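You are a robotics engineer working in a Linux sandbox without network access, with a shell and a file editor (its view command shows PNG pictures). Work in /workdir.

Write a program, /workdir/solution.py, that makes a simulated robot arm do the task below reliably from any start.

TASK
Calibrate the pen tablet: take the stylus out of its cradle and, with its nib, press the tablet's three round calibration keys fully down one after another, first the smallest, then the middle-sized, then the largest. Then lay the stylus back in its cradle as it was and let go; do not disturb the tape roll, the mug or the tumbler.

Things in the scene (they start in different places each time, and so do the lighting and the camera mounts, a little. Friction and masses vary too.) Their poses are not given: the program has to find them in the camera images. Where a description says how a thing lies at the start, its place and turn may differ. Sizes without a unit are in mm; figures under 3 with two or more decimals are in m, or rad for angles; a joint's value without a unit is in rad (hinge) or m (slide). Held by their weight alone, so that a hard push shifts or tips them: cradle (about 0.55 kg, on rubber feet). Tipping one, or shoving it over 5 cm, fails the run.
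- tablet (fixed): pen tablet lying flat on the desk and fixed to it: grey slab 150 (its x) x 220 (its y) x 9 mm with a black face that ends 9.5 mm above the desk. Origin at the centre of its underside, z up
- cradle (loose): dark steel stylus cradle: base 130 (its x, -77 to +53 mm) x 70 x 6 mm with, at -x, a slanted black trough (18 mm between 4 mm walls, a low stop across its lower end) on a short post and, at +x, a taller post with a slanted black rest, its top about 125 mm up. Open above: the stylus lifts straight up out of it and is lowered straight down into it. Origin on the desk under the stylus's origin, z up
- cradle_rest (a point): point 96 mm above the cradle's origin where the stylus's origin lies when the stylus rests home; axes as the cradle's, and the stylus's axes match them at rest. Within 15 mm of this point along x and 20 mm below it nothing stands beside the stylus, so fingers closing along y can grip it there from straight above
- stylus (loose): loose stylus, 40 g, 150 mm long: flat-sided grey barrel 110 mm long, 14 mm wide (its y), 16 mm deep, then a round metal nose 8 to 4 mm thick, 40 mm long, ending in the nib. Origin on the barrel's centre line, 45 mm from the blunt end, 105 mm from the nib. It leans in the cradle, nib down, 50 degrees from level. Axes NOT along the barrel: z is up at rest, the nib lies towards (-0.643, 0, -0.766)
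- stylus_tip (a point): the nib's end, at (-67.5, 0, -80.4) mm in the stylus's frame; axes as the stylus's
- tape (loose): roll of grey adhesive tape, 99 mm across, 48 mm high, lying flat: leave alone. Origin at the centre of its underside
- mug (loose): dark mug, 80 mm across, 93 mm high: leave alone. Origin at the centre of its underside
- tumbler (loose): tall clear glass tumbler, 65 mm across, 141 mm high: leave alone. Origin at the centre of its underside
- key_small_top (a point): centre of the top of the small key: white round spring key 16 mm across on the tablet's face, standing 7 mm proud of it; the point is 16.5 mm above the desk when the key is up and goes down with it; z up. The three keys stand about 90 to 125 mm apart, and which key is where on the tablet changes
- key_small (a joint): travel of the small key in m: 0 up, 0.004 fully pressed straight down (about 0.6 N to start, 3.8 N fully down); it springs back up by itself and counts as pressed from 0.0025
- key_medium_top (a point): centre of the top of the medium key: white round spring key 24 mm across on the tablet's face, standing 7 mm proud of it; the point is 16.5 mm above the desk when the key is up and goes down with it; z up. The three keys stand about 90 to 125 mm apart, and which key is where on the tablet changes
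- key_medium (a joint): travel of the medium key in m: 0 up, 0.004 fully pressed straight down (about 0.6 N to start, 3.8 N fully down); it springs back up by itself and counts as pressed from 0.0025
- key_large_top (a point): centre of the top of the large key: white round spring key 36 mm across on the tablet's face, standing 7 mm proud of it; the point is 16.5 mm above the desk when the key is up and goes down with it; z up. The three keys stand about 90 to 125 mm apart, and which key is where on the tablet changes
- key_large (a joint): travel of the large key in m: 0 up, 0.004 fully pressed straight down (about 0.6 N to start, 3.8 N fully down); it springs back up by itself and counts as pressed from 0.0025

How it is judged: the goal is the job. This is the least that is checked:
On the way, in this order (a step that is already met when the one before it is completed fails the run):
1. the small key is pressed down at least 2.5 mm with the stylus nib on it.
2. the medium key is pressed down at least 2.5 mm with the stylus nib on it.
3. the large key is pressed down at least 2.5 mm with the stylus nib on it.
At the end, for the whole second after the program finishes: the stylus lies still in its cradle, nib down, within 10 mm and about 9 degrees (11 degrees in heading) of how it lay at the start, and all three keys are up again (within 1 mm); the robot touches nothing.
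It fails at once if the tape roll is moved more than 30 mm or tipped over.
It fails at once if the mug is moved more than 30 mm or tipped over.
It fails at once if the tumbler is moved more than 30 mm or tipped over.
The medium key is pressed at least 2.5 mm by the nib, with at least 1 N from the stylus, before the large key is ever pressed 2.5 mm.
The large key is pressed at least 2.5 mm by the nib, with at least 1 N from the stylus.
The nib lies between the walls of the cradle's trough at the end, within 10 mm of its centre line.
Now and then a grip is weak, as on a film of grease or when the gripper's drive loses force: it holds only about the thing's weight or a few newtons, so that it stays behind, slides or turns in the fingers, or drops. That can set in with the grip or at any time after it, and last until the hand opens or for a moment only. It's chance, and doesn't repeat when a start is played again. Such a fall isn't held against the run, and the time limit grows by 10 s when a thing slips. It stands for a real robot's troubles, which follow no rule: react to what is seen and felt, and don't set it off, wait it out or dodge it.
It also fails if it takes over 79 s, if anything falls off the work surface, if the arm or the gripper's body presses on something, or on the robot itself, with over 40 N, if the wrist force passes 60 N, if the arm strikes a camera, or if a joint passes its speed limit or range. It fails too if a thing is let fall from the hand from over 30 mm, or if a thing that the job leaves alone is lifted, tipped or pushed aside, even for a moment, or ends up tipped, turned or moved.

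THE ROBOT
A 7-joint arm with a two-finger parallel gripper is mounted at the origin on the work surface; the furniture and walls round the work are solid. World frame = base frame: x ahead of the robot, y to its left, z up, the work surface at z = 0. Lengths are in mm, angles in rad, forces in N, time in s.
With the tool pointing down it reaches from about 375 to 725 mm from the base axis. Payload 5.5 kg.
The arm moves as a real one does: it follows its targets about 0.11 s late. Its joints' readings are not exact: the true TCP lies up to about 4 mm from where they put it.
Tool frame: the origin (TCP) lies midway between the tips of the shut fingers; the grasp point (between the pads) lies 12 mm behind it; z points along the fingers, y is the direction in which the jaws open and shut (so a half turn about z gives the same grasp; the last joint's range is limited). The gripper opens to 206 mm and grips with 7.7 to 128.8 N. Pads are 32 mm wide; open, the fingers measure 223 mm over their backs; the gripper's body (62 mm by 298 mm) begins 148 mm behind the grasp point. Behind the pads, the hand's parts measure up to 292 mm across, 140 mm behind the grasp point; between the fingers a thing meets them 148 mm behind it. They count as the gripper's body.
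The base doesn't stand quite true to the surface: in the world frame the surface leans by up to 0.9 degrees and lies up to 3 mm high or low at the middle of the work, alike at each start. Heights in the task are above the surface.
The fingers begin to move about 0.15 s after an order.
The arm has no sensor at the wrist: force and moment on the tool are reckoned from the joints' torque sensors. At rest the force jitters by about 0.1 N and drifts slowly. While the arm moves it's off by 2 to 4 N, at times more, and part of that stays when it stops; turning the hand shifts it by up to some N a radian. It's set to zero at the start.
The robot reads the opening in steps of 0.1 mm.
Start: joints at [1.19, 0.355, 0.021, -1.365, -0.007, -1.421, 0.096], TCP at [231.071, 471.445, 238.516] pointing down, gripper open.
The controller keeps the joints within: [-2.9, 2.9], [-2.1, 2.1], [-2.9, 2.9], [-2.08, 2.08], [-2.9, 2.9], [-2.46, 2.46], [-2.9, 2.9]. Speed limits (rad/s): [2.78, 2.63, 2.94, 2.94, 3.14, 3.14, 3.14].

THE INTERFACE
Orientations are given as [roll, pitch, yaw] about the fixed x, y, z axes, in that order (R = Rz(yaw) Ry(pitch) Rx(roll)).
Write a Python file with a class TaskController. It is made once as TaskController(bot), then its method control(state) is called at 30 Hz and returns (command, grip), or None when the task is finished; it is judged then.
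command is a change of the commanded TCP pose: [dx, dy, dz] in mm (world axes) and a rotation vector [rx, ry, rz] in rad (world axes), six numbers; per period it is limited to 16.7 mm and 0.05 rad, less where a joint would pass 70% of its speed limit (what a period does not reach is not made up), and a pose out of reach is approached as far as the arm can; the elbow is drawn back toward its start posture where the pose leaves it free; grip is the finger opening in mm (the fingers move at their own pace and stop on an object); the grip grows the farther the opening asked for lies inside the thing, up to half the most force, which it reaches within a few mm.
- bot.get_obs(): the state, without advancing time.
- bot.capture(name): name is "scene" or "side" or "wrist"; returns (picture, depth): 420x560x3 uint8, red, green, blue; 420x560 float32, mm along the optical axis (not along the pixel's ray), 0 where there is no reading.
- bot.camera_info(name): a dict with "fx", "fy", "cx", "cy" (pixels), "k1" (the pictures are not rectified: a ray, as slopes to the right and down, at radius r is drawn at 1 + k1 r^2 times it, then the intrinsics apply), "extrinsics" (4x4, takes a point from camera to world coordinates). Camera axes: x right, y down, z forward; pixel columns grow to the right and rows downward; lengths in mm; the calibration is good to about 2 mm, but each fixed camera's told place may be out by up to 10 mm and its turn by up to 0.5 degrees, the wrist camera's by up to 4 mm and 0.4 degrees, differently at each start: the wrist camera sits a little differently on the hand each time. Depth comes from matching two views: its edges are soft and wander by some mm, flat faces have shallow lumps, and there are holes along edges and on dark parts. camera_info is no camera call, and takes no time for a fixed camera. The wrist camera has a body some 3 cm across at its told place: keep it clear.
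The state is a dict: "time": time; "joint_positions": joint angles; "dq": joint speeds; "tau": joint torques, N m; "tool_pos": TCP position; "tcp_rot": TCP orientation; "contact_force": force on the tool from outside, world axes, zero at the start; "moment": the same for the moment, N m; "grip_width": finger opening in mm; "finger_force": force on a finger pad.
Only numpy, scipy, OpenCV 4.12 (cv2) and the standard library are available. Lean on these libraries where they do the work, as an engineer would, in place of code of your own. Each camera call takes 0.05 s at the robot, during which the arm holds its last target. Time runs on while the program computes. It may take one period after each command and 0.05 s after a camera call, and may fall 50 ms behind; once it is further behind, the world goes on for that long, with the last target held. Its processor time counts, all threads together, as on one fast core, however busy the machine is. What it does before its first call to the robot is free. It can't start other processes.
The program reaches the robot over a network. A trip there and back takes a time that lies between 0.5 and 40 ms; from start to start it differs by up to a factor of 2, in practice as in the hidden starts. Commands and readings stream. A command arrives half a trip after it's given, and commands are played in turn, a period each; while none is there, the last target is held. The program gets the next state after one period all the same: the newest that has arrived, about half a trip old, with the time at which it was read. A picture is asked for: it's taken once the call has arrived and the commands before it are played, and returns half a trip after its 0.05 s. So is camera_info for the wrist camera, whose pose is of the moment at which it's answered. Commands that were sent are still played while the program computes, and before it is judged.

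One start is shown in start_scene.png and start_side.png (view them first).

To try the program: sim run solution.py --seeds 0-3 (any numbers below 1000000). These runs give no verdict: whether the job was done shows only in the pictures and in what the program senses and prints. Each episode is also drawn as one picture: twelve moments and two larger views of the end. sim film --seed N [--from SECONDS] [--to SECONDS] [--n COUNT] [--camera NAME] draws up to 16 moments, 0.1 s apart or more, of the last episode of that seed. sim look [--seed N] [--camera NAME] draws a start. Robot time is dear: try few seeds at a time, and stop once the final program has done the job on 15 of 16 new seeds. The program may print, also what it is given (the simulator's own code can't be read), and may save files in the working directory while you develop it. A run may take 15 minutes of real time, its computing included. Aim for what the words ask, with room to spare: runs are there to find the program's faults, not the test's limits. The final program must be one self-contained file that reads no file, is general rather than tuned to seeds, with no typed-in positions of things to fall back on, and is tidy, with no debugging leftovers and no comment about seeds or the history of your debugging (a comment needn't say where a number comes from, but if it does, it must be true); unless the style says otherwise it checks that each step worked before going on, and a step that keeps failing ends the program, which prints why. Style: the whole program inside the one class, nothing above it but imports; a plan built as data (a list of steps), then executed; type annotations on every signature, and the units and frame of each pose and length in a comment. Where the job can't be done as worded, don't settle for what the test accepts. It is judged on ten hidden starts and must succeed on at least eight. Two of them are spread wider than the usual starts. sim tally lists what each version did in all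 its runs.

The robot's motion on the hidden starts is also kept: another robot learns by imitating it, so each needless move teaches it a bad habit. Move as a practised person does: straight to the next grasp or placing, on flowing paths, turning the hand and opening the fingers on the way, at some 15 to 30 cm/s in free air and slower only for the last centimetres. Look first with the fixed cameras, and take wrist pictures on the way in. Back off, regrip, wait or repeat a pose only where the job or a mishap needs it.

View /workdir/start_scene.png

View /workdir/start_side.png

```bash
cd /workdir; ls -la; sim --help; sim run --help; sim look --help; sim film --help; nproc; python3 -V
```

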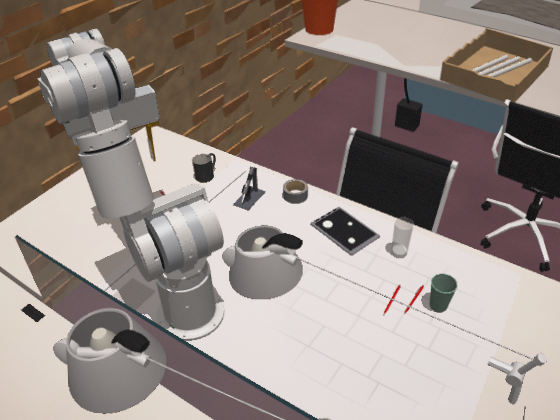

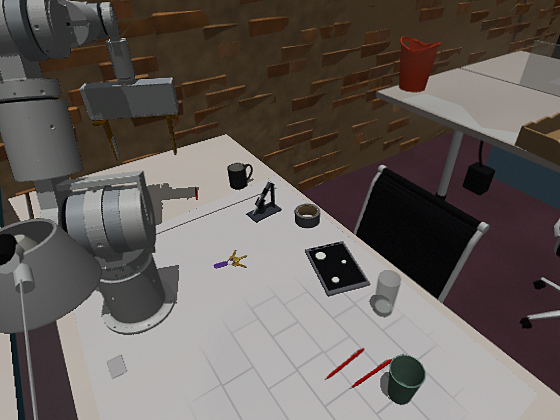

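```text
total 680
drwxr-xr-x  3 agent agent   4096 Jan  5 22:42 .
drwxr-xr-x 23 root  root    4096 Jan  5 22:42 ..
drwxr-xr-x  2 agent agent   4096 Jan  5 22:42 pics
-rw-r--r--  1 agent agent 339018 Jan  1  1970 start_scene.png
-rw-r--r--  1 agent agent 341120 Jan  1  1970 start_side.png
usage: sim [-h] {run,look,film,tally} ...

positional arguments:
  {run,look,film,tally}

options:
  -h, --help            show this help message and exit
usage: sim run [-h] [--seeds SEEDS] [--film] program

positional arguments:
  program

options:
  -h, --help     show this help message and exit
  --seeds SEEDS
  --film
usage: sim look [-h] [--seed SEED] [--camera CAMERA]

options:
  -h, --help       show this help message and exit
  --seed SEED
  --camera CAMERA
usage: sim film [-h] [--seed SEED] [--from START] [--to STOP] [--n N]
                [--camera CAMERA]

options:
  -h, --help       show this help message and exit
  --seed SEED
  --from START
  --to STOP
  --n N
  --camera CAMERA
4
Python 3.13.15
```

```bash
cd /workdir; mkdir -p d; cat > probe.py <<'E'
import numpy as np, pickle, os, time
class TaskController:
    def __init__(s,bot):
        s.bot=bot
    def control(s,st):
        b=s.bot
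        o={'st':st}
        for n in ['scene','side','wrist']:
            o[n]=(b.capture(n),b.camera_info(n))
            print(n,o[n][1])
        print(st, os.getcwd())
        k=int(abs(o['scene'][1]['extrinsics'][0][3])*1000)
        print('key',k)
        pickle.dump(o,open(f'd/start_{k}.pkl','wb'))
        return None
E
sim run probe.py --seeds 0-5; ls -la d pics
```

```text
seed 0: ran (1.47 s)
  peaks (forces smoothed over 0.04 s; joint_speed as a share of its limit): {'wrist_N': 0.06, 'joint_speed': 0.0}
  printed:
    scene {'fx': 546.1134387574211, 'fy': 546.1134387574211, 'cx': 283.32551230352755, 'cy': 205.3456185309785, 'k1': -0.14469809445253715, 'extrinsics': array([[ 5.46171537e-01, -5.51900959e-01,  6.30160284e-01,
            -7.21748770e+02],
           [-8.36803044e-01, -3.25188178e-01,  4.40469424e-01,
            -8.83820050e+02],
           [-3.81748232e-02, -7.67891906e-01, -6.39440930e-01,
             1.33444044e+03],
           [ 0.00000000e+00,  0.00000000e+00,  0.00000000e+00,
             1.00000000e+00]])}
    side {'fx': 371.702337641331, 'fy': 371.702337641331, 'cx': 286.34851526837014, 'cy': 217.50385918799944, 'k1': -0.025891276152163523, 'extrinsics': array([[ 8.16231866e-01, -3.83530132e-01,  4.32053446e-01,
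            -5.00208608e+01],
           [-5.76950601e-01, -5.02445701e-01,  6.43953664e-01,
            -8.63501350e+02],
           [-2.98922370e-02, -7.74888996e-01, -6.31390132e-01,
             9.11592631e+02],
           [ 0.00000000e+00,  0.00000000e+00,  0.00000000e+00,
             1.00000000e+00]])}
    wrist {'fx': 327.2316873300837, 'fy': 327.2316873300837, 'cx': 280.02357274900965, 'cy': 217.91188893987177, 'k1': -0.07413602419878716, 'extrinsics': array([[ 8.98414542e-01, -4.28784592e-01, -9.48424135e-02,
             2.58825474e+02],
           [-4.39147878e-01, -8.76880987e-01, -1.95522057e-01,
             5.47970951e+02],
           [ 6.71336438e-04,  2.17309704e-01, -9.76102475e-01,
             4.95656272e+02],
           [ 0.00000000e+00,  0.00000000e+00,  0.00000000e+00,
             1.00000000e+00]])}
    {'time': 0.0, 'joint_positions': array([ 1.18949742,  0.3551746 ,  0.02127326, -1.36592872, -0.00733051,
           -1.42151431,  0.09551072]), 'dq': array([-0.00069764, -0.00031215, -0.00067618,  0.00047349,  0.00043219,
            0.00066012,  0.00025114]), 'tau': array([-3.08885468e-01, -7.41666767e+01, -3.88224619e+00,  2.88059645e+01,
           -2.21353493e+00, -7.67173189e-03,  2.11317057e-02]), 'tool_pos': array([230.86078645, 471.09150149, 238.10094577]), 'tcp_rot': array([-3.14153422e+00,  9.56994985e-04,  1.11502980e+00]), 'contact_force': array([0., 0., 0.]), 'moment': array([-0.0016267 , -0.00105221, -0.00244682]), 'finger_force': 0.0, 'grip_width': 205.547} /workdir
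    key 721748
seed 1: ran (1.48 s)
  peaks (forces smoothed over 0.04 s; joint_speed as a share of its limit): {'wrist_N': 0.06, 'joint_speed': 0.0}
  printed:
    scene {'fx': 546.1134387574211, 'fy': 546.1134387574211, 'cx': 283.32551230352755, 'cy': 205.3456185309785, 'k1': -0.14469809445253715, 'extrinsics': array([[ 5.61960475e-01, -5.29977229e-01,  6.35078390e-01,
            -7.03850986e+02],
           [-8.27050904e-01, -3.47307093e-01,  4.42000662e-01,
            -8.64257372e+02],
           [-1.36830567e-02, -7.73629059e-01, -6.33491005e-01,
             1.33338443e+03],
           [ 0.00000000e+00,  0.00000000e+00,  0.00000000e+00,
             1.00000000e+00]])}
    side {'fx': 371.702337641331, 'fy': 371.702337641331, 'cx': 286.34851526837014, 'cy': 217.50385918799944, 'k1': -0.025891276152163523, 'extrinsics': array([[ 8.23501173e-01, -3.83080766e-01,  4.18443479e-01,
            -3.22462765e+01],
           [-5.67078270e-01, -5.34553566e-01,  6.26637632e-01,
            -8.59127323e+02],
           [-1.63723703e-02, -7.53327029e-01, -6.57442266e-01,
             9.35253591e+02],
           [ 0.00000000e+00,  0.00000000e+00,  0.00000000e+00,
             1.00000000e+00]])}
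    wrist {'fx': 327.2316873300837, 'fy': 327.2316873300837, 'cx': 280.02357274900965, 'cy': 217.91188893987177, 'k1': -0.07413602419878716, 'extrinsics': array([[ 8.98414542e-01, -4.28784592e-01, -9.48424135e-02,
             2.58827842e+02],
           [-4.39147878e-01, -8.76880987e-01, -1.95522057e-01,
             5.47969189e+02],
           [ 6.71336438e-04,  2.17309704e-01, -9.76102475e-01,
             4.95663777e+02],
           [ 0.00000000e+00,  0.00000000e+00,  0.00000000e+00,
             1.00000000e+00]])}
    {'time': 0.0, 'joint_positions': array([ 1.18950428,  0.35518088,  0.0212637 , -1.36593555, -0.00732857,
           -1.42149617,  0.09549717]), 'dq': array([-5.86429523e-04, -2.97253222e-05,  7.74739104e-04,  1.13138707e-03,
            5.27649641e-04,  8.28649675e-05,  4.69015182e-04]), 'tau': array([-3.05803041e-01, -7.41437406e+01, -3.87121993e+00,  2.88332675e+01,
           -2.19310367e+00,  1.13736989e-03,  2.07725868e-02]), 'tool_pos': array([230.86238997, 471.09444103, 238.09552672]), 'tcp_rot': array([-3.14153500e+00,  9.51937265e-04,  1.11504100e+00]), 'contact_force': array([0., 0., 0.]), 'moment': array([ 0.00241454, -0.00552436,  0.00163444]), 'finger_force': 0.0, 'grip_width': 205.547} /workdir
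    key 703850
seed 2: ran (1.48 s)
  peaks (forces smoothed over 0.04 s; joint_speed as a share of its limit): {'wrist_N': 0.06, 'joint_speed': 0.0}
  printed:
    scene {'fx': 546.1134387574211, 'fy': 546.1134387574211, 'cx': 283.32551230352755, 'cy': 205.3456185309785, 'k1': -0.14469809445253715, 'extrinsics': array([[ 5.64660540e-01, -5.30429206e-01,  6.32300033e-01,
            -7.27679668e+02],
           [-8.25264698e-01, -3.53751382e-01,  4.40225100e-01,
            -8.80936728e+02],
           [-9.83123981e-03, -7.70392638e-01, -6.37493945e-01,
             1.33911172e+03],
           [ 0.00000000e+00,  0.00000000e+00,  0.00000000e+00,
             1.00000000e+00]])}
    side {'fx': 371.702337641331, 'fy': 371.702337641331, 'cx': 286.34851526837014, 'cy': 217.50385918799944, 'k1': -0.025891276152163523, 'extrinsics': array([[ 8.28040706e-01, -3.62938765e-01,  4.27345342e-01,
            -2.60750086e+01],
           [-5.60245992e-01, -5.06047517e-01,  6.55774610e-01,
            -8.61679753e+02],
           [-2.17489777e-02, -7.82426586e-01, -6.22362932e-01,
             9.31005171e+02],
           [ 0.00000000e+00,  0.00000000e+00,  0.00000000e+00,
             1.00000000e+00]])}
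    wrist {'fx': 327.2316873300837, 'fy': 327.2316873300837, 'cx': 280.02357274900965, 'cy': 217.91188893987177, 'k1': -0.07413602419878716, 'extrinsics': array([[ 8.98414542e-01, -4.28784592e-01, -9.48424135e-02,
             2.58825450e+02],
           [-4.39147878e-01, -8.76880987e-01, -1.95522057e-01,
             5.47961690e+02],
           [ 6.71336438e-04,  2.17309704e-01, -9.76102475e-01,
             4.95671094e+02],
           [ 0.00000000e+00,  0.00000000e+00,  0.00000000e+00,
             1.00000000e+00]])}
    {'time': 0.0, 'joint_positions': array([ 1.1895135 ,  0.35518112,  0.0212681 , -1.36592936, -0.00733603,
           -1.42149067,  0.09550174]), 'dq': array([ 5.36916691e-04,  2.73699936e-04,  4.09392035e-04, -8.09292462e-05,
            4.33769929e-04, -3.05170807e-04,  2.33936536e-04]), 'tau': array([-3.09299245e-01, -7.41647934e+01, -3.90549987e+00,  2.88057143e+01,
           -2.20725132e+00, -6.11508569e-03, -3.67740416e-03]), 'tool_pos': array([230.86143924, 471.10222687, 238.09789125]), 'tcp_rot': array([-3.14153973e+00,  9.39949650e-04,  1.11505086e+00]), 'contact_force': array([0., 0., 0.]), 'moment': array([ 0.00060809,  0.00317247, -0.00172784]), 'finger_force': 0.0, 'grip_width': 205.547} /workdir
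    key 727679
seed 3: ran (1.47 s)
  peaks (forces smoothed over 0.04 s; joint_speed as a share of its limit): {'wrist_N': 0.06, 'joint_speed': 0.0}
  printed:
    scene {'fx': 546.1134387574211, 'fy': 546.1134387574211, 'cx': 283.32551230352755, 'cy': 205.3456185309785, 'k1': -0.14469809445253715, 'extrinsics': array([[ 5.86296304e-01, -5.09722019e-01,  6.29634900e-01,
            -7.16809511e+02],
           [-8.09977643e-01, -3.82174175e-01,  4.44836057e-01,
            -8.68396335e+02],
           [ 1.38874651e-02, -7.70795928e-01, -6.36930746e-01,
             1.34373532e+03],
           [ 0.00000000e+00,  0.00000000e+00,  0.00000000e+00,
             1.00000000e+00]])}
    side {'fx': 371.702337641331, 'fy': 371.702337641331, 'cx': 286.34851526837014, 'cy': 217.50385918799944, 'k1': -0.025891276152163523, 'extrinsics': array([[ 8.35748462e-01, -3.36272450e-01,  4.34102924e-01,
            -5.04386515e+01],
           [-5.48758709e-01, -5.39849344e-01,  6.38299745e-01,
            -8.62328523e+02],
           [ 1.97075595e-02, -7.71675790e-01, -6.35710695e-01,
             9.28477655e+02],
           [ 0.00000000e+00,  0.00000000e+00,  0.00000000e+00,
             1.00000000e+00]])}
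    wrist {'fx': 327.2316873300837, 'fy': 327.2316873300837, 'cx': 280.02357274900965, 'cy': 217.91188893987177, 'k1': -0.07413602419878716, 'extrinsics': array([[ 8.98414542e-01, -4.28784592e-01, -9.48424135e-02,
             2.58824732e+02],
           [-4.39147878e-01, -8.76880987e-01, -1.95522057e-01,
             5.47967187e+02],
           [ 6.71336438e-04,  2.17309704e-01, -9.76102475e-01,
             4.95660909e+02],
           [ 0.00000000e+00,  0.00000000e+00,  0.00000000e+00,
             1.00000000e+00]])}
    {'time': 0.0, 'joint_positions': array([ 1.18950686,  0.35517988,  0.02126126, -1.36593014, -0.00731934,
           -1.42149978,  0.0955039 ]), 'dq': array([ 1.39952785e-04,  4.23791165e-04, -1.96431467e-04,  9.61361516e-05,
            6.53288322e-05, -9.57109507e-04,  1.34763136e-04]), 'tau': array([-2.86013039e-01, -7.41549988e+01, -3.89352515e+00,  2.87847678e+01,
           -2.20784761e+00,  7.19765139e-03,  2.55594666e-02]), 'tool_pos': array([230.85865559, 471.09683744, 238.09753844]), 'tcp_rot': array([-3.14152653e+00,  9.49962957e-04,  1.11503315e+00]), 'contact_force': array([0., 0., 0.]), 'moment': array([-0.00160698, -0.002234  , -0.00341617]), 'finger_force': 0.0, 'grip_width': 205.547} /workdir
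    key 716809
seed 4: ran (1.47 s)
  peaks (forces smoothed over 0.04 s; joint_speed as a share of its limit): {'wrist_N': 0.06, 'joint_speed': 0.0}
  printed:
    scene {'fx': 546.1134387574211, 'fy': 546.1134387574211, 'cx': 283.32551230352755, 'cy': 205.3456185309785, 'k1': -0.14469809445253715, 'extrinsics': array([[ 5.62223961e-01, -5.40559419e-01,  6.25859195e-01,
            -7.10697910e+02],
           [-8.26961393e-01, -3.61767417e-01,  4.30417460e-01,
            -8.58926296e+02],
           [-6.25074743e-03, -7.59552402e-01, -6.50416080e-01,
             1.35868816e+03],
           [ 0.00000000e+00,  0.00000000e+00,  0.00000000e+00,
             1.00000000e+00]])}
    side {'fx': 371.702337641331, 'fy': 371.702337641331, 'cx': 286.34851526837014, 'cy': 217.50385918799944, 'k1': -0.025891276152163523, 'extrinsics': array([[ 8.25711973e-01, -3.56157602e-01,  4.37437425e-01,
            -4.34116140e+01],
           [-5.64062638e-01, -5.29219244e-01,  6.33845668e-01,
            -8.59240034e+02],
           [ 5.75135026e-03, -7.70116065e-01, -6.37877863e-01,
             9.35964441e+02],
           [ 0.00000000e+00,  0.00000000e+00,  0.00000000e+00,
             1.00000000e+00]])}
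    wrist {'fx': 327.2316873300837, 'fy': 327.2316873300837, 'cx': 280.02357274900965, 'cy': 217.91188893987177, 'k1': -0.07413602419878716, 'extrinsics': array([[ 8.98414332e-01, -4.28785059e-01, -9.48422963e-02,
             2.58830205e+02],
           [-4.39148309e-01, -8.76880803e-01, -1.95521915e-01,
             5.47971408e+02],
           [ 6.71486833e-04,  2.17309525e-01, -9.76102515e-01,
             4.95664579e+02],
           [ 0.00000000e+00,  0.00000000e+00,  0.00000000e+00,
             1.00000000e+00]])}
    {'time': 0.0, 'joint_positions': array([ 1.18950589,  0.35518117,  0.02126617, -1.36592465, -0.00732714,
           -1.42150025,  0.09548902]), 'dq': array([-0.00015703, -0.00033491, -0.00039549,  0.00065285,  0.000357  ,
           -0.00064673,  0.00013279]), 'tau': array([-3.01068197e-01, -7.41833557e+01, -3.90190677e+00,  2.88099205e+01,
           -2.21828157e+00,  2.40799345e-02, -9.23369198e-03]), 'tool_pos': array([230.86128082, 471.09932741, 238.09910357]), 'tcp_rot': array([-3.14153211e+00,  9.45630307e-04,  1.11505279e+00]), 'contact_force': array([0., 0., 0.]), 'moment': array([ 0.00634525, -0.00455743,  0.00681408]), 'finger_force': 0.0, 'grip_width': 205.547} /workdir
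    key 710697
seed 5: ran (1.47 s)
  peaks (forces smoothed over 0.04 s; joint_speed as a share of its limit): {'wrist_N': 0.06, 'joint_speed': 0.0}
  printed:
    scene {'fx': 546.1134387574211, 'fy': 546.1134387574211, 'cx': 283.32551230352755, 'cy': 205.3456185309785, 'k1': -0.14469809445253715, 'extrinsics': array([[ 5.51788330e-01, -5.33327971e-01,  6.41163719e-01,
            -7.12938196e+02],
           [-8.33774979e-01, -3.35557431e-01,  4.38429578e-01,
            -8.53629333e+02],
           [-1.86795070e-02, -7.76506591e-01, -6.29832192e-01,
             1.33427055e+03],
           [ 0.00000000e+00,  0.00000000e+00,  0.00000000e+00,
             1.00000000e+00]])}
    side {'fx': 371.702337641331, 'fy': 371.702337641331, 'cx': 286.34851526837014, 'cy': 217.50385918799944, 'k1': -0.025891276152163523, 'extrinsics': array([[ 8.41513496e-01, -3.55891836e-01,  4.06443154e-01,
            -2.35318509e+01],
           [-5.39679464e-01, -5.19649739e-01,  6.62352040e-01,
            -8.69611480e+02],
           [-2.45176044e-02, -7.76727204e-01, -6.29359784e-01,
             9.23233780e+02],
           [ 0.00000000e+00,  0.00000000e+00,  0.00000000e+00,
             1.00000000e+00]])}
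    wrist {'fx': 327.2316873300837, 'fy': 327.2316873300837, 'cx': 280.02357274900965, 'cy': 217.91188893987177, 'k1': -0.07413602419878716, 'extrinsics': array([[ 8.98414332e-01, -4.28785059e-01, -9.48422963e-02,
             2.58823744e+02],
           [-4.39148309e-01, -8.76880803e-01, -1.95521915e-01,
             5.47962356e+02],
           [ 6.71486833e-04,  2.17309525e-01, -9.76102515e-01,
             4.95666483e+02],
           [ 0.00000000e+00,  0.00000000e+00,  0.00000000e+00,
             1.00000000e+00]])}
    {'time': 0.0, 'joint_positions': array([ 1.18950737,  0.3551739 ,  0.02126439, -1.3659406 , -0.00732584,
           -1.42150887,  0.09548695]), 'dq': array([-0.00031016, -0.00067131,  0.0001849 ,  0.00046163,  0.00040054,
           -0.00145354, -0.00030813]), 'tau': array([-2.91501572e-01, -7.41889265e+01, -3.88088539e+00,  2.87742104e+01,
           -2.22242046e+00, -1.18112499e-02,  3.04916159e-02]), 'tool_pos': array([230.85663347, 471.0883689 , 238.09715654]), 'tcp_rot': array([-3.14153323e+00,  9.62913840e-04,  1.11505460e+00]), 'contact_force': array([0., 0., 0.]), 'moment': array([-0.00053625,  0.00143536,  0.0023009 ]), 'finger_force': 0.0, 'grip_width': 205.547} /workdir
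    key 712938
6 run
d:
total 28976
drwxr-xr-x 2 agent agent    4096 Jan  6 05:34 .
drwxr-xr-x 4 agent agent    4096 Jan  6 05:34 ..
-rw-r--r-- 1 agent agent 4941018 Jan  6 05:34 start_703850.pkl
-rw-r--r-- 1 agent agent 4941018 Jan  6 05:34 start_710697.pkl
-rw-r--r-- 1 agent agent 4941018 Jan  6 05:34 start_712938.pkl
-rw-r--r-- 1 agent agent 4941018 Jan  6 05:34 start_716809.pkl
-rw-r--r-- 1 agent agent 4941018 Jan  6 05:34 start_721748.pkl
-rw-r--r-- 1 agent agent 4941018 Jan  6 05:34 start_727679.pkl

pics:
total 8
drwxr-xr-x 2 agent agent 4096 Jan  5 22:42 .
drwxr-xr-x 4 agent agent 4096 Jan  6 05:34 ..
```

```bash
cd /workdir; i=0; for k in 721748 703850 727679 716809 710697 712938; do mv d/start_$k.pkl d/s$i.pkl; i=$((i+1)); done
python3 -c "import matplotlib; print('mpl')"; ls . pics
cat > u.py <<'E'
import numpy as np, cv2, pickle
def rays(ci):
    u,v=np.meshgrid(np.arange(560),np.arange(420))
    xd=(u-ci['cx'])/ci['fx']; yd=(v-ci['cy'])/ci['fy']; x,y=xd,yd
    for _ in range(10):
        f=1+ci['k1']*(x*x+y*y); x=xd/f;y=yd/f
    return np.dstack([x,y,np.ones_like(x)])
def cloud(d,ci):
    T=ci['extrinsics']; return (rays(ci)*d[...,None])@T[:3,:3].T+T[:3,3]
def proj(P,ci):
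    T=ci['extrinsics']; c=(P-T[:3,3])@T[:3,:3]; x=c[...,0]/c[...,2]; y=c[...,1]/c[...,2]; f=1+ci['k1']*(x*x+y*y)
    return np.stack([x*f*ci['fx']+ci['cx'],y*f*ci['fy']+ci['cy']],-1)
def hm(d,ci,lo=-20,hi=160):
    z=cloud(d,ci)[...,2]; c=cv2.applyColorMap(np.clip((z-lo)/(hi-lo)*255,0,255).astype(np.uint8),cv2.COLORMAP_TURBO); c[d==0]=0; return c
E
cat > v.py <<'E'
from u import *
rows=[]
for i in range(6):
    o=pickle.load(open(f'd/s{i}.pkl','rb'))
    rows.append(np.hstack([o[n][0][0][...,::-1] for n in['scene','side','wrist']]))
cv2.imwrite('a.png',np.vstack(rows[:3]));cv2.imwrite('b.png',np.vstack(rows[3:]))
o=pickle.load(open(f'd/s0.pkl','rb'))
r=[]
for n in ['scene','side']:
    (im,d),ci=o[n]
    r.append(cv2.resize(np.hstack([im[130:330,170:430,::-1],hm(d,ci)[130:330,170:430]]),None,fx=3.5,fy=3.5,interpolation=0))
cv2.imwrite('c.png',np.vstack(r))
E
python3 v.py
```

View /workdir/a.png

View /workdir/b.png

View /workdir/c.png

```text
.:
d
pics
probe.py
start_scene.png
start_side.png

pics:
Traceback (most recent call last):
  File "<string>", line 1, in <module>
    import matplotlib; print('mpl')
    ^^^^^^^^^^^^^^^^^
ModuleNotFoundError: No module named 'matplotlib'
```

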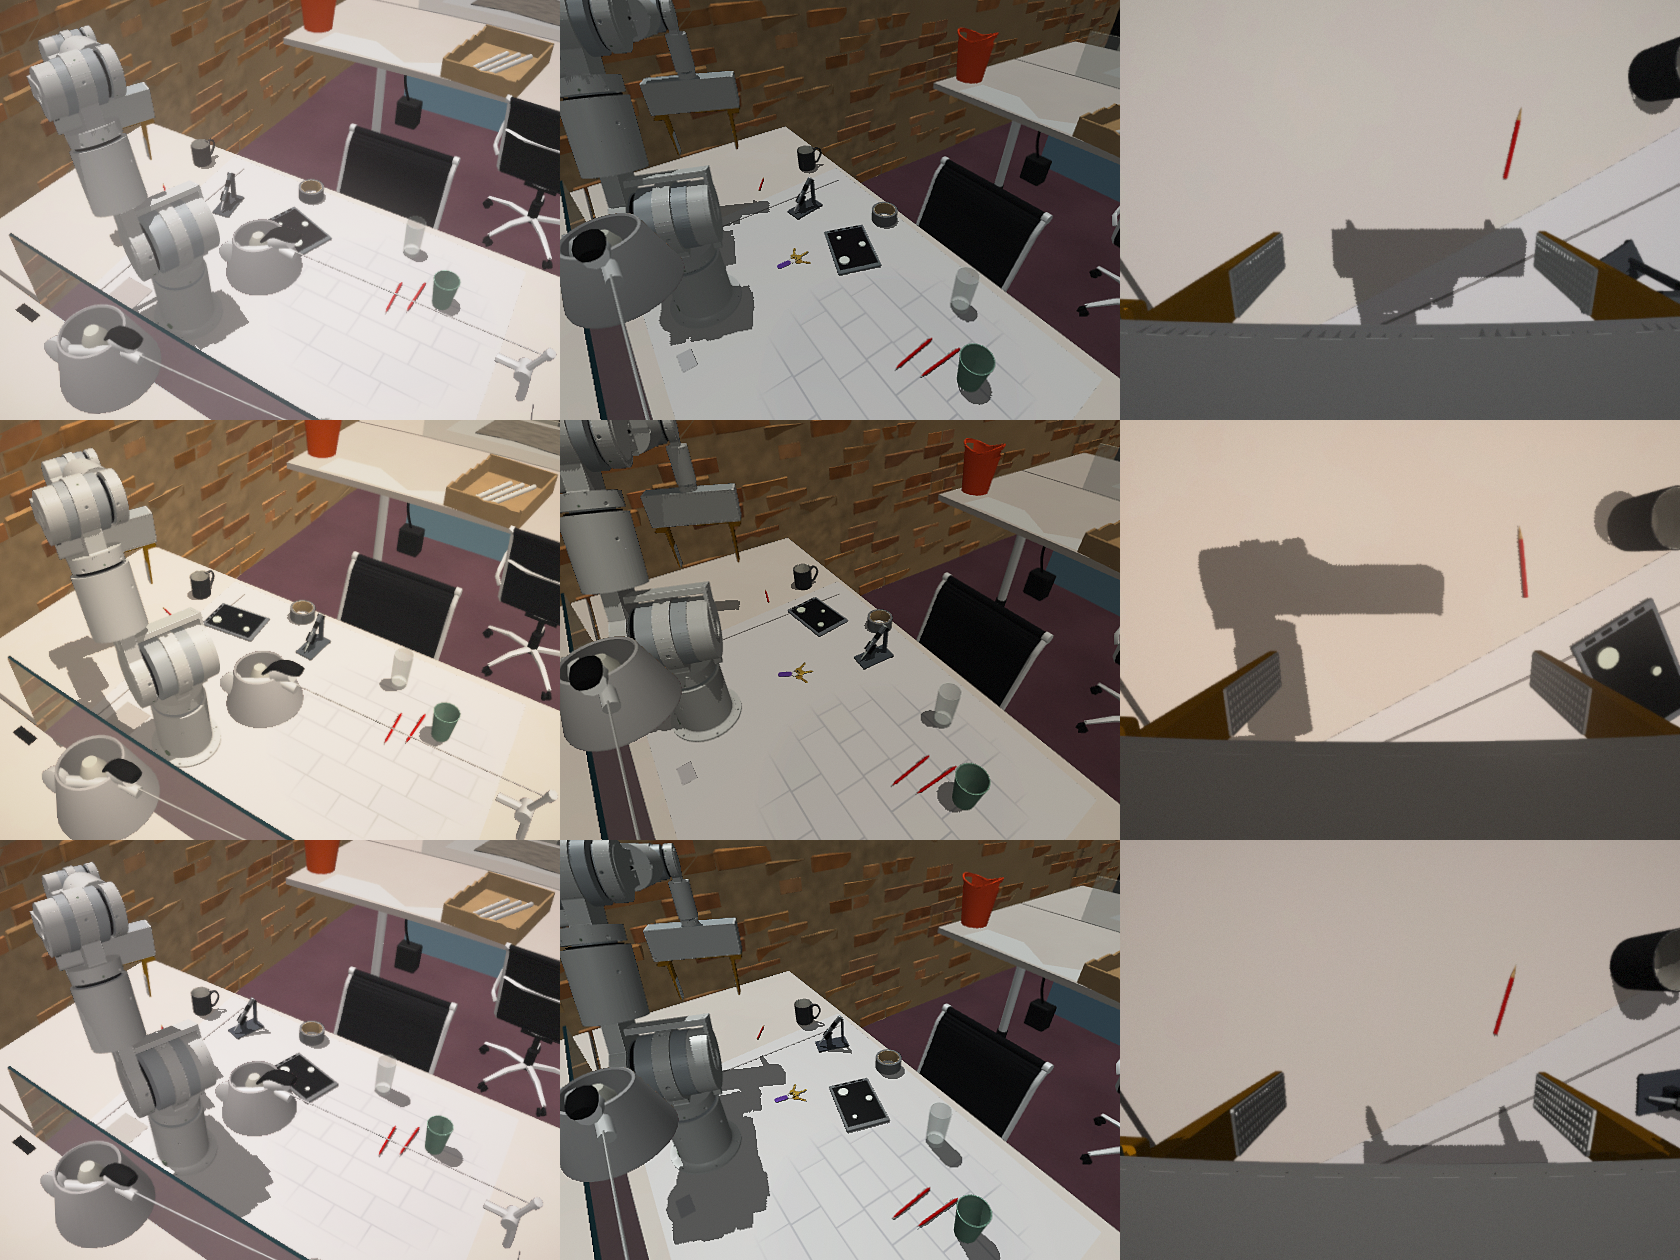

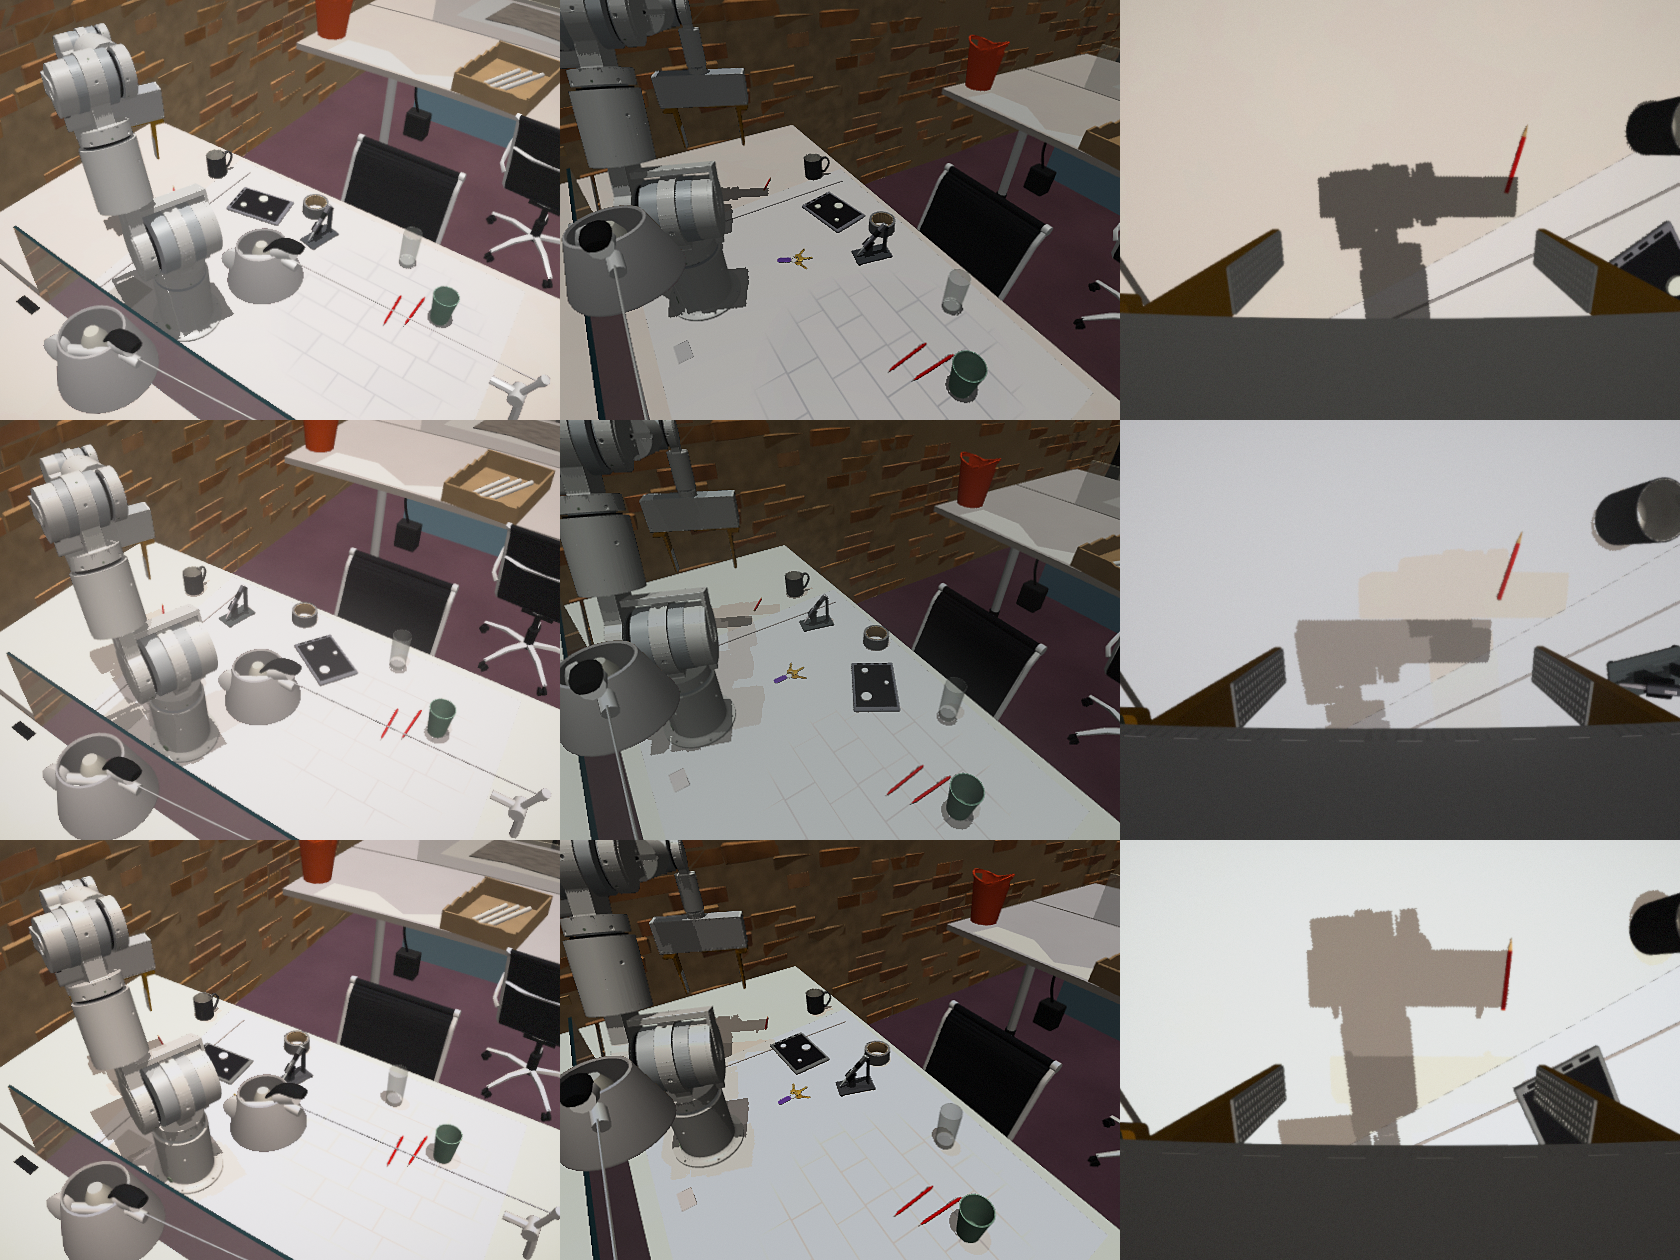

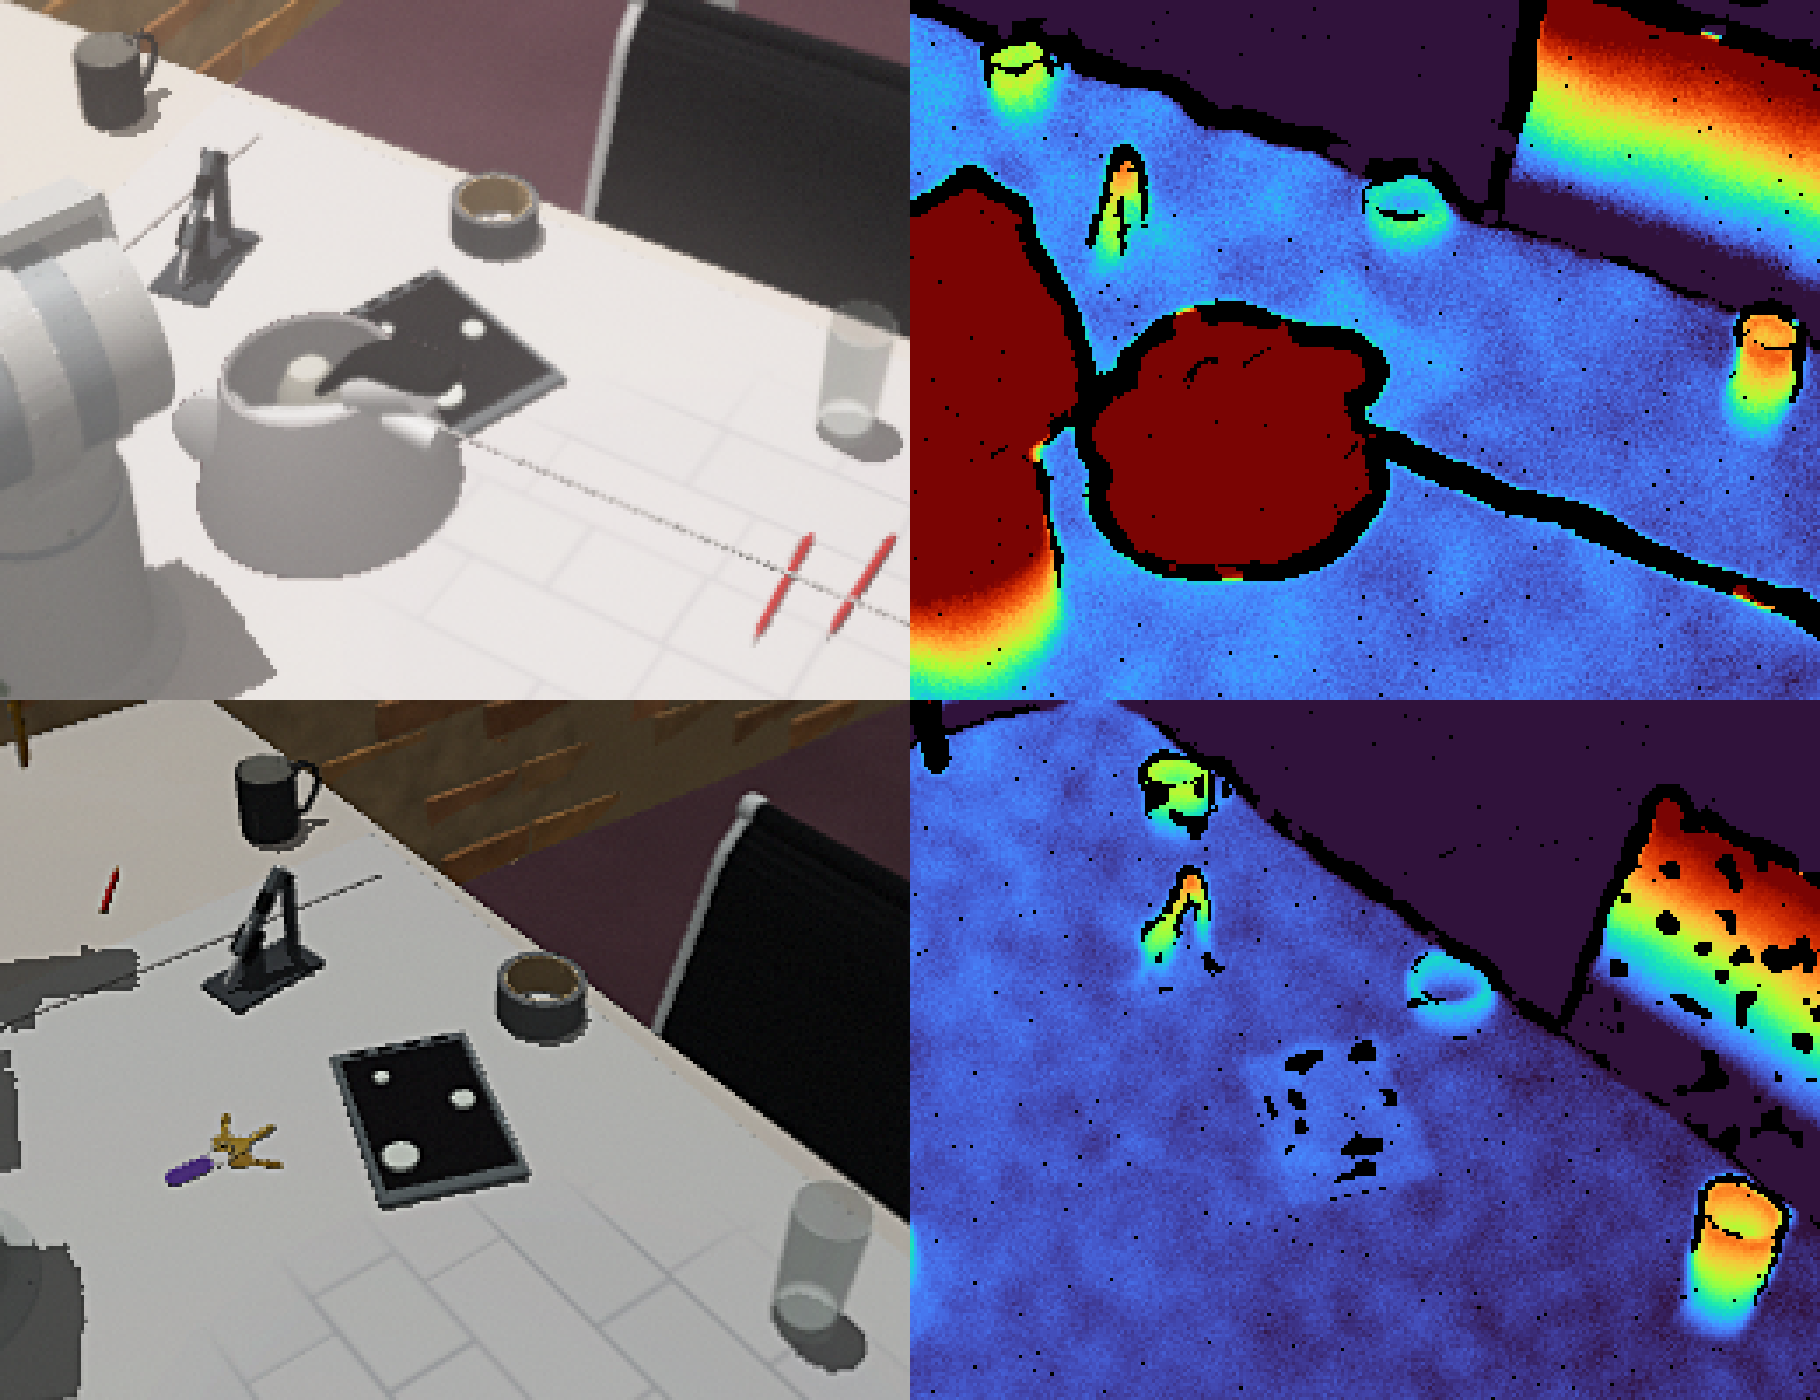

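```bash
cd /workdir; cat > v2.py <<'E'
from u import *
from scipy import ndimage as ni
for i in range(6):
  o=pickle.load(open(f'd/s{i}.pkl','rb'))
  for n in ['side','scene']:
    (im,d),ci=o[n]; P=cloud(d,ci); r=np.hypot(P[...,0],P[...,1])
    w=(d>0)&(r>300)&(r<850)&(P[...,0]>200)
    m=w&(abs(P[...,2])<25); Q=P[m]; A=np.c_[Q[:,0]-550,Q[:,1],np.ones(len(Q))]; k=np.ones(len(Q),bool)
    for _ in range(4):
        c=np.linalg.lstsq(A[k],Q[k,2],rcond=None)[0]; k=abs(A@c-Q[:,2])<7
    h=P[...,2]-(c[0]*(P[...,0]-550)+c[1]*P[...,1]+c[2])
    L,N=ni.label(w&(h>55)&(h<170))
    print(i,n,c.round(4),[(P[L==j][:,:2].mean(0).round().tolist(),int(h[L==j].max()),int((L==j).sum())) for j in range(1,N+1) if (L==j).sum()>25])
E
python3 v2.py
```

```text
0 side [-0.0089  0.0123 -6.8086] [([644.0, 486.0], 80, 110), ([491.0, 220.0], 122, 121), ([605.0, -478.0], 133, 647), ([457.0, -645.0], 105, 903)]
0 scene [-5.9000e-03  1.4600e-02  6.1439e+00] [([670.0, 503.0], 72, 38), ([629.0, 465.0], 78, 83), ([500.0, 213.0], 109, 109), ([597.0, -484.0], 128, 384), ([454.0, -653.0], 97, 509)]
1 side [-0.0056  0.0069 -2.8903] [([618.0, 453.0], 83, 191), ([603.0, -107.0], 128, 168), ([585.0, -451.0], 132, 625), ([479.0, -646.0], 104, 507), ([425.0, -669.0], 100, 284)]
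1 scene [-5.2000e-03  1.5700e-02  7.7931e+00] [([606.0, 460.0], 83, 237), ([604.0, -97.0], 114, 129), ([581.0, -442.0], 132, 415), ([461.0, -647.0], 104, 561)]
2 side [0.004  0.0136 2.1379] [([607.0, 445.0], 83, 209), ([628.0, 225.0], 119, 93), ([601.0, -389.0], 138, 603), ([472.0, -640.0], 107, 805)]
2 scene [5.0000e-04 1.4600e-02 6.7862e+00] [([591.0, 451.0], 88, 253), ([615.0, 225.0], 117, 114), ([584.0, -386.0], 129, 438), ([456.0, -637.0], 100, 504)]
3 side [ 9.0000e-04  1.0000e-04 -4.7802e+00] [([629.0, 417.0], 87, 205), ([609.0, -142.0], 121, 45), ([543.0, -143.0], 94, 81), ([618.0, -458.0], 134, 619), ([465.0, -650.0], 106, 828)]
3 scene [-2.1000e-03  4.2000e-03 -2.7453e+00] [([616.0, 417.0], 90, 242), ([567.0, -134.0], 118, 148), ([618.0, -449.0], 131, 390), ([459.0, -647.0], 99, 538)]
4 side [-0.0065  0.0128  0.2738] [([587.0, 470.0], 84, 177), ([556.0, 213.0], 122, 69), ([647.0, -424.0], 133, 539), ([458.0, -652.0], 102, 830)]
4 scene [-0.0094  0.0058  2.9027] [([573.0, 477.0], 90, 273), ([554.0, 223.0], 116, 100), ([640.0, -415.0], 132, 477), ([449.0, -647.0], 102, 513)]
5 side [-2.1000e-03  1.2900e-02  6.4134e+00] [([640.0, 462.0], 90, 199), ([524.0, -60.0], 127, 152), ([597.0, -416.0], 137, 608), ([459.0, -647.0], 106, 806)]
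5 scene [-7.5000e-03  5.5000e-03 -6.2408e+00] [([639.0, 469.0], 91, 242), ([529.0, -59.0], 115, 108), ([638.0, -402.0], 126, 166), ([583.0, -418.0], 119, 207), ([462.0, -647.0], 105, 560)]
```

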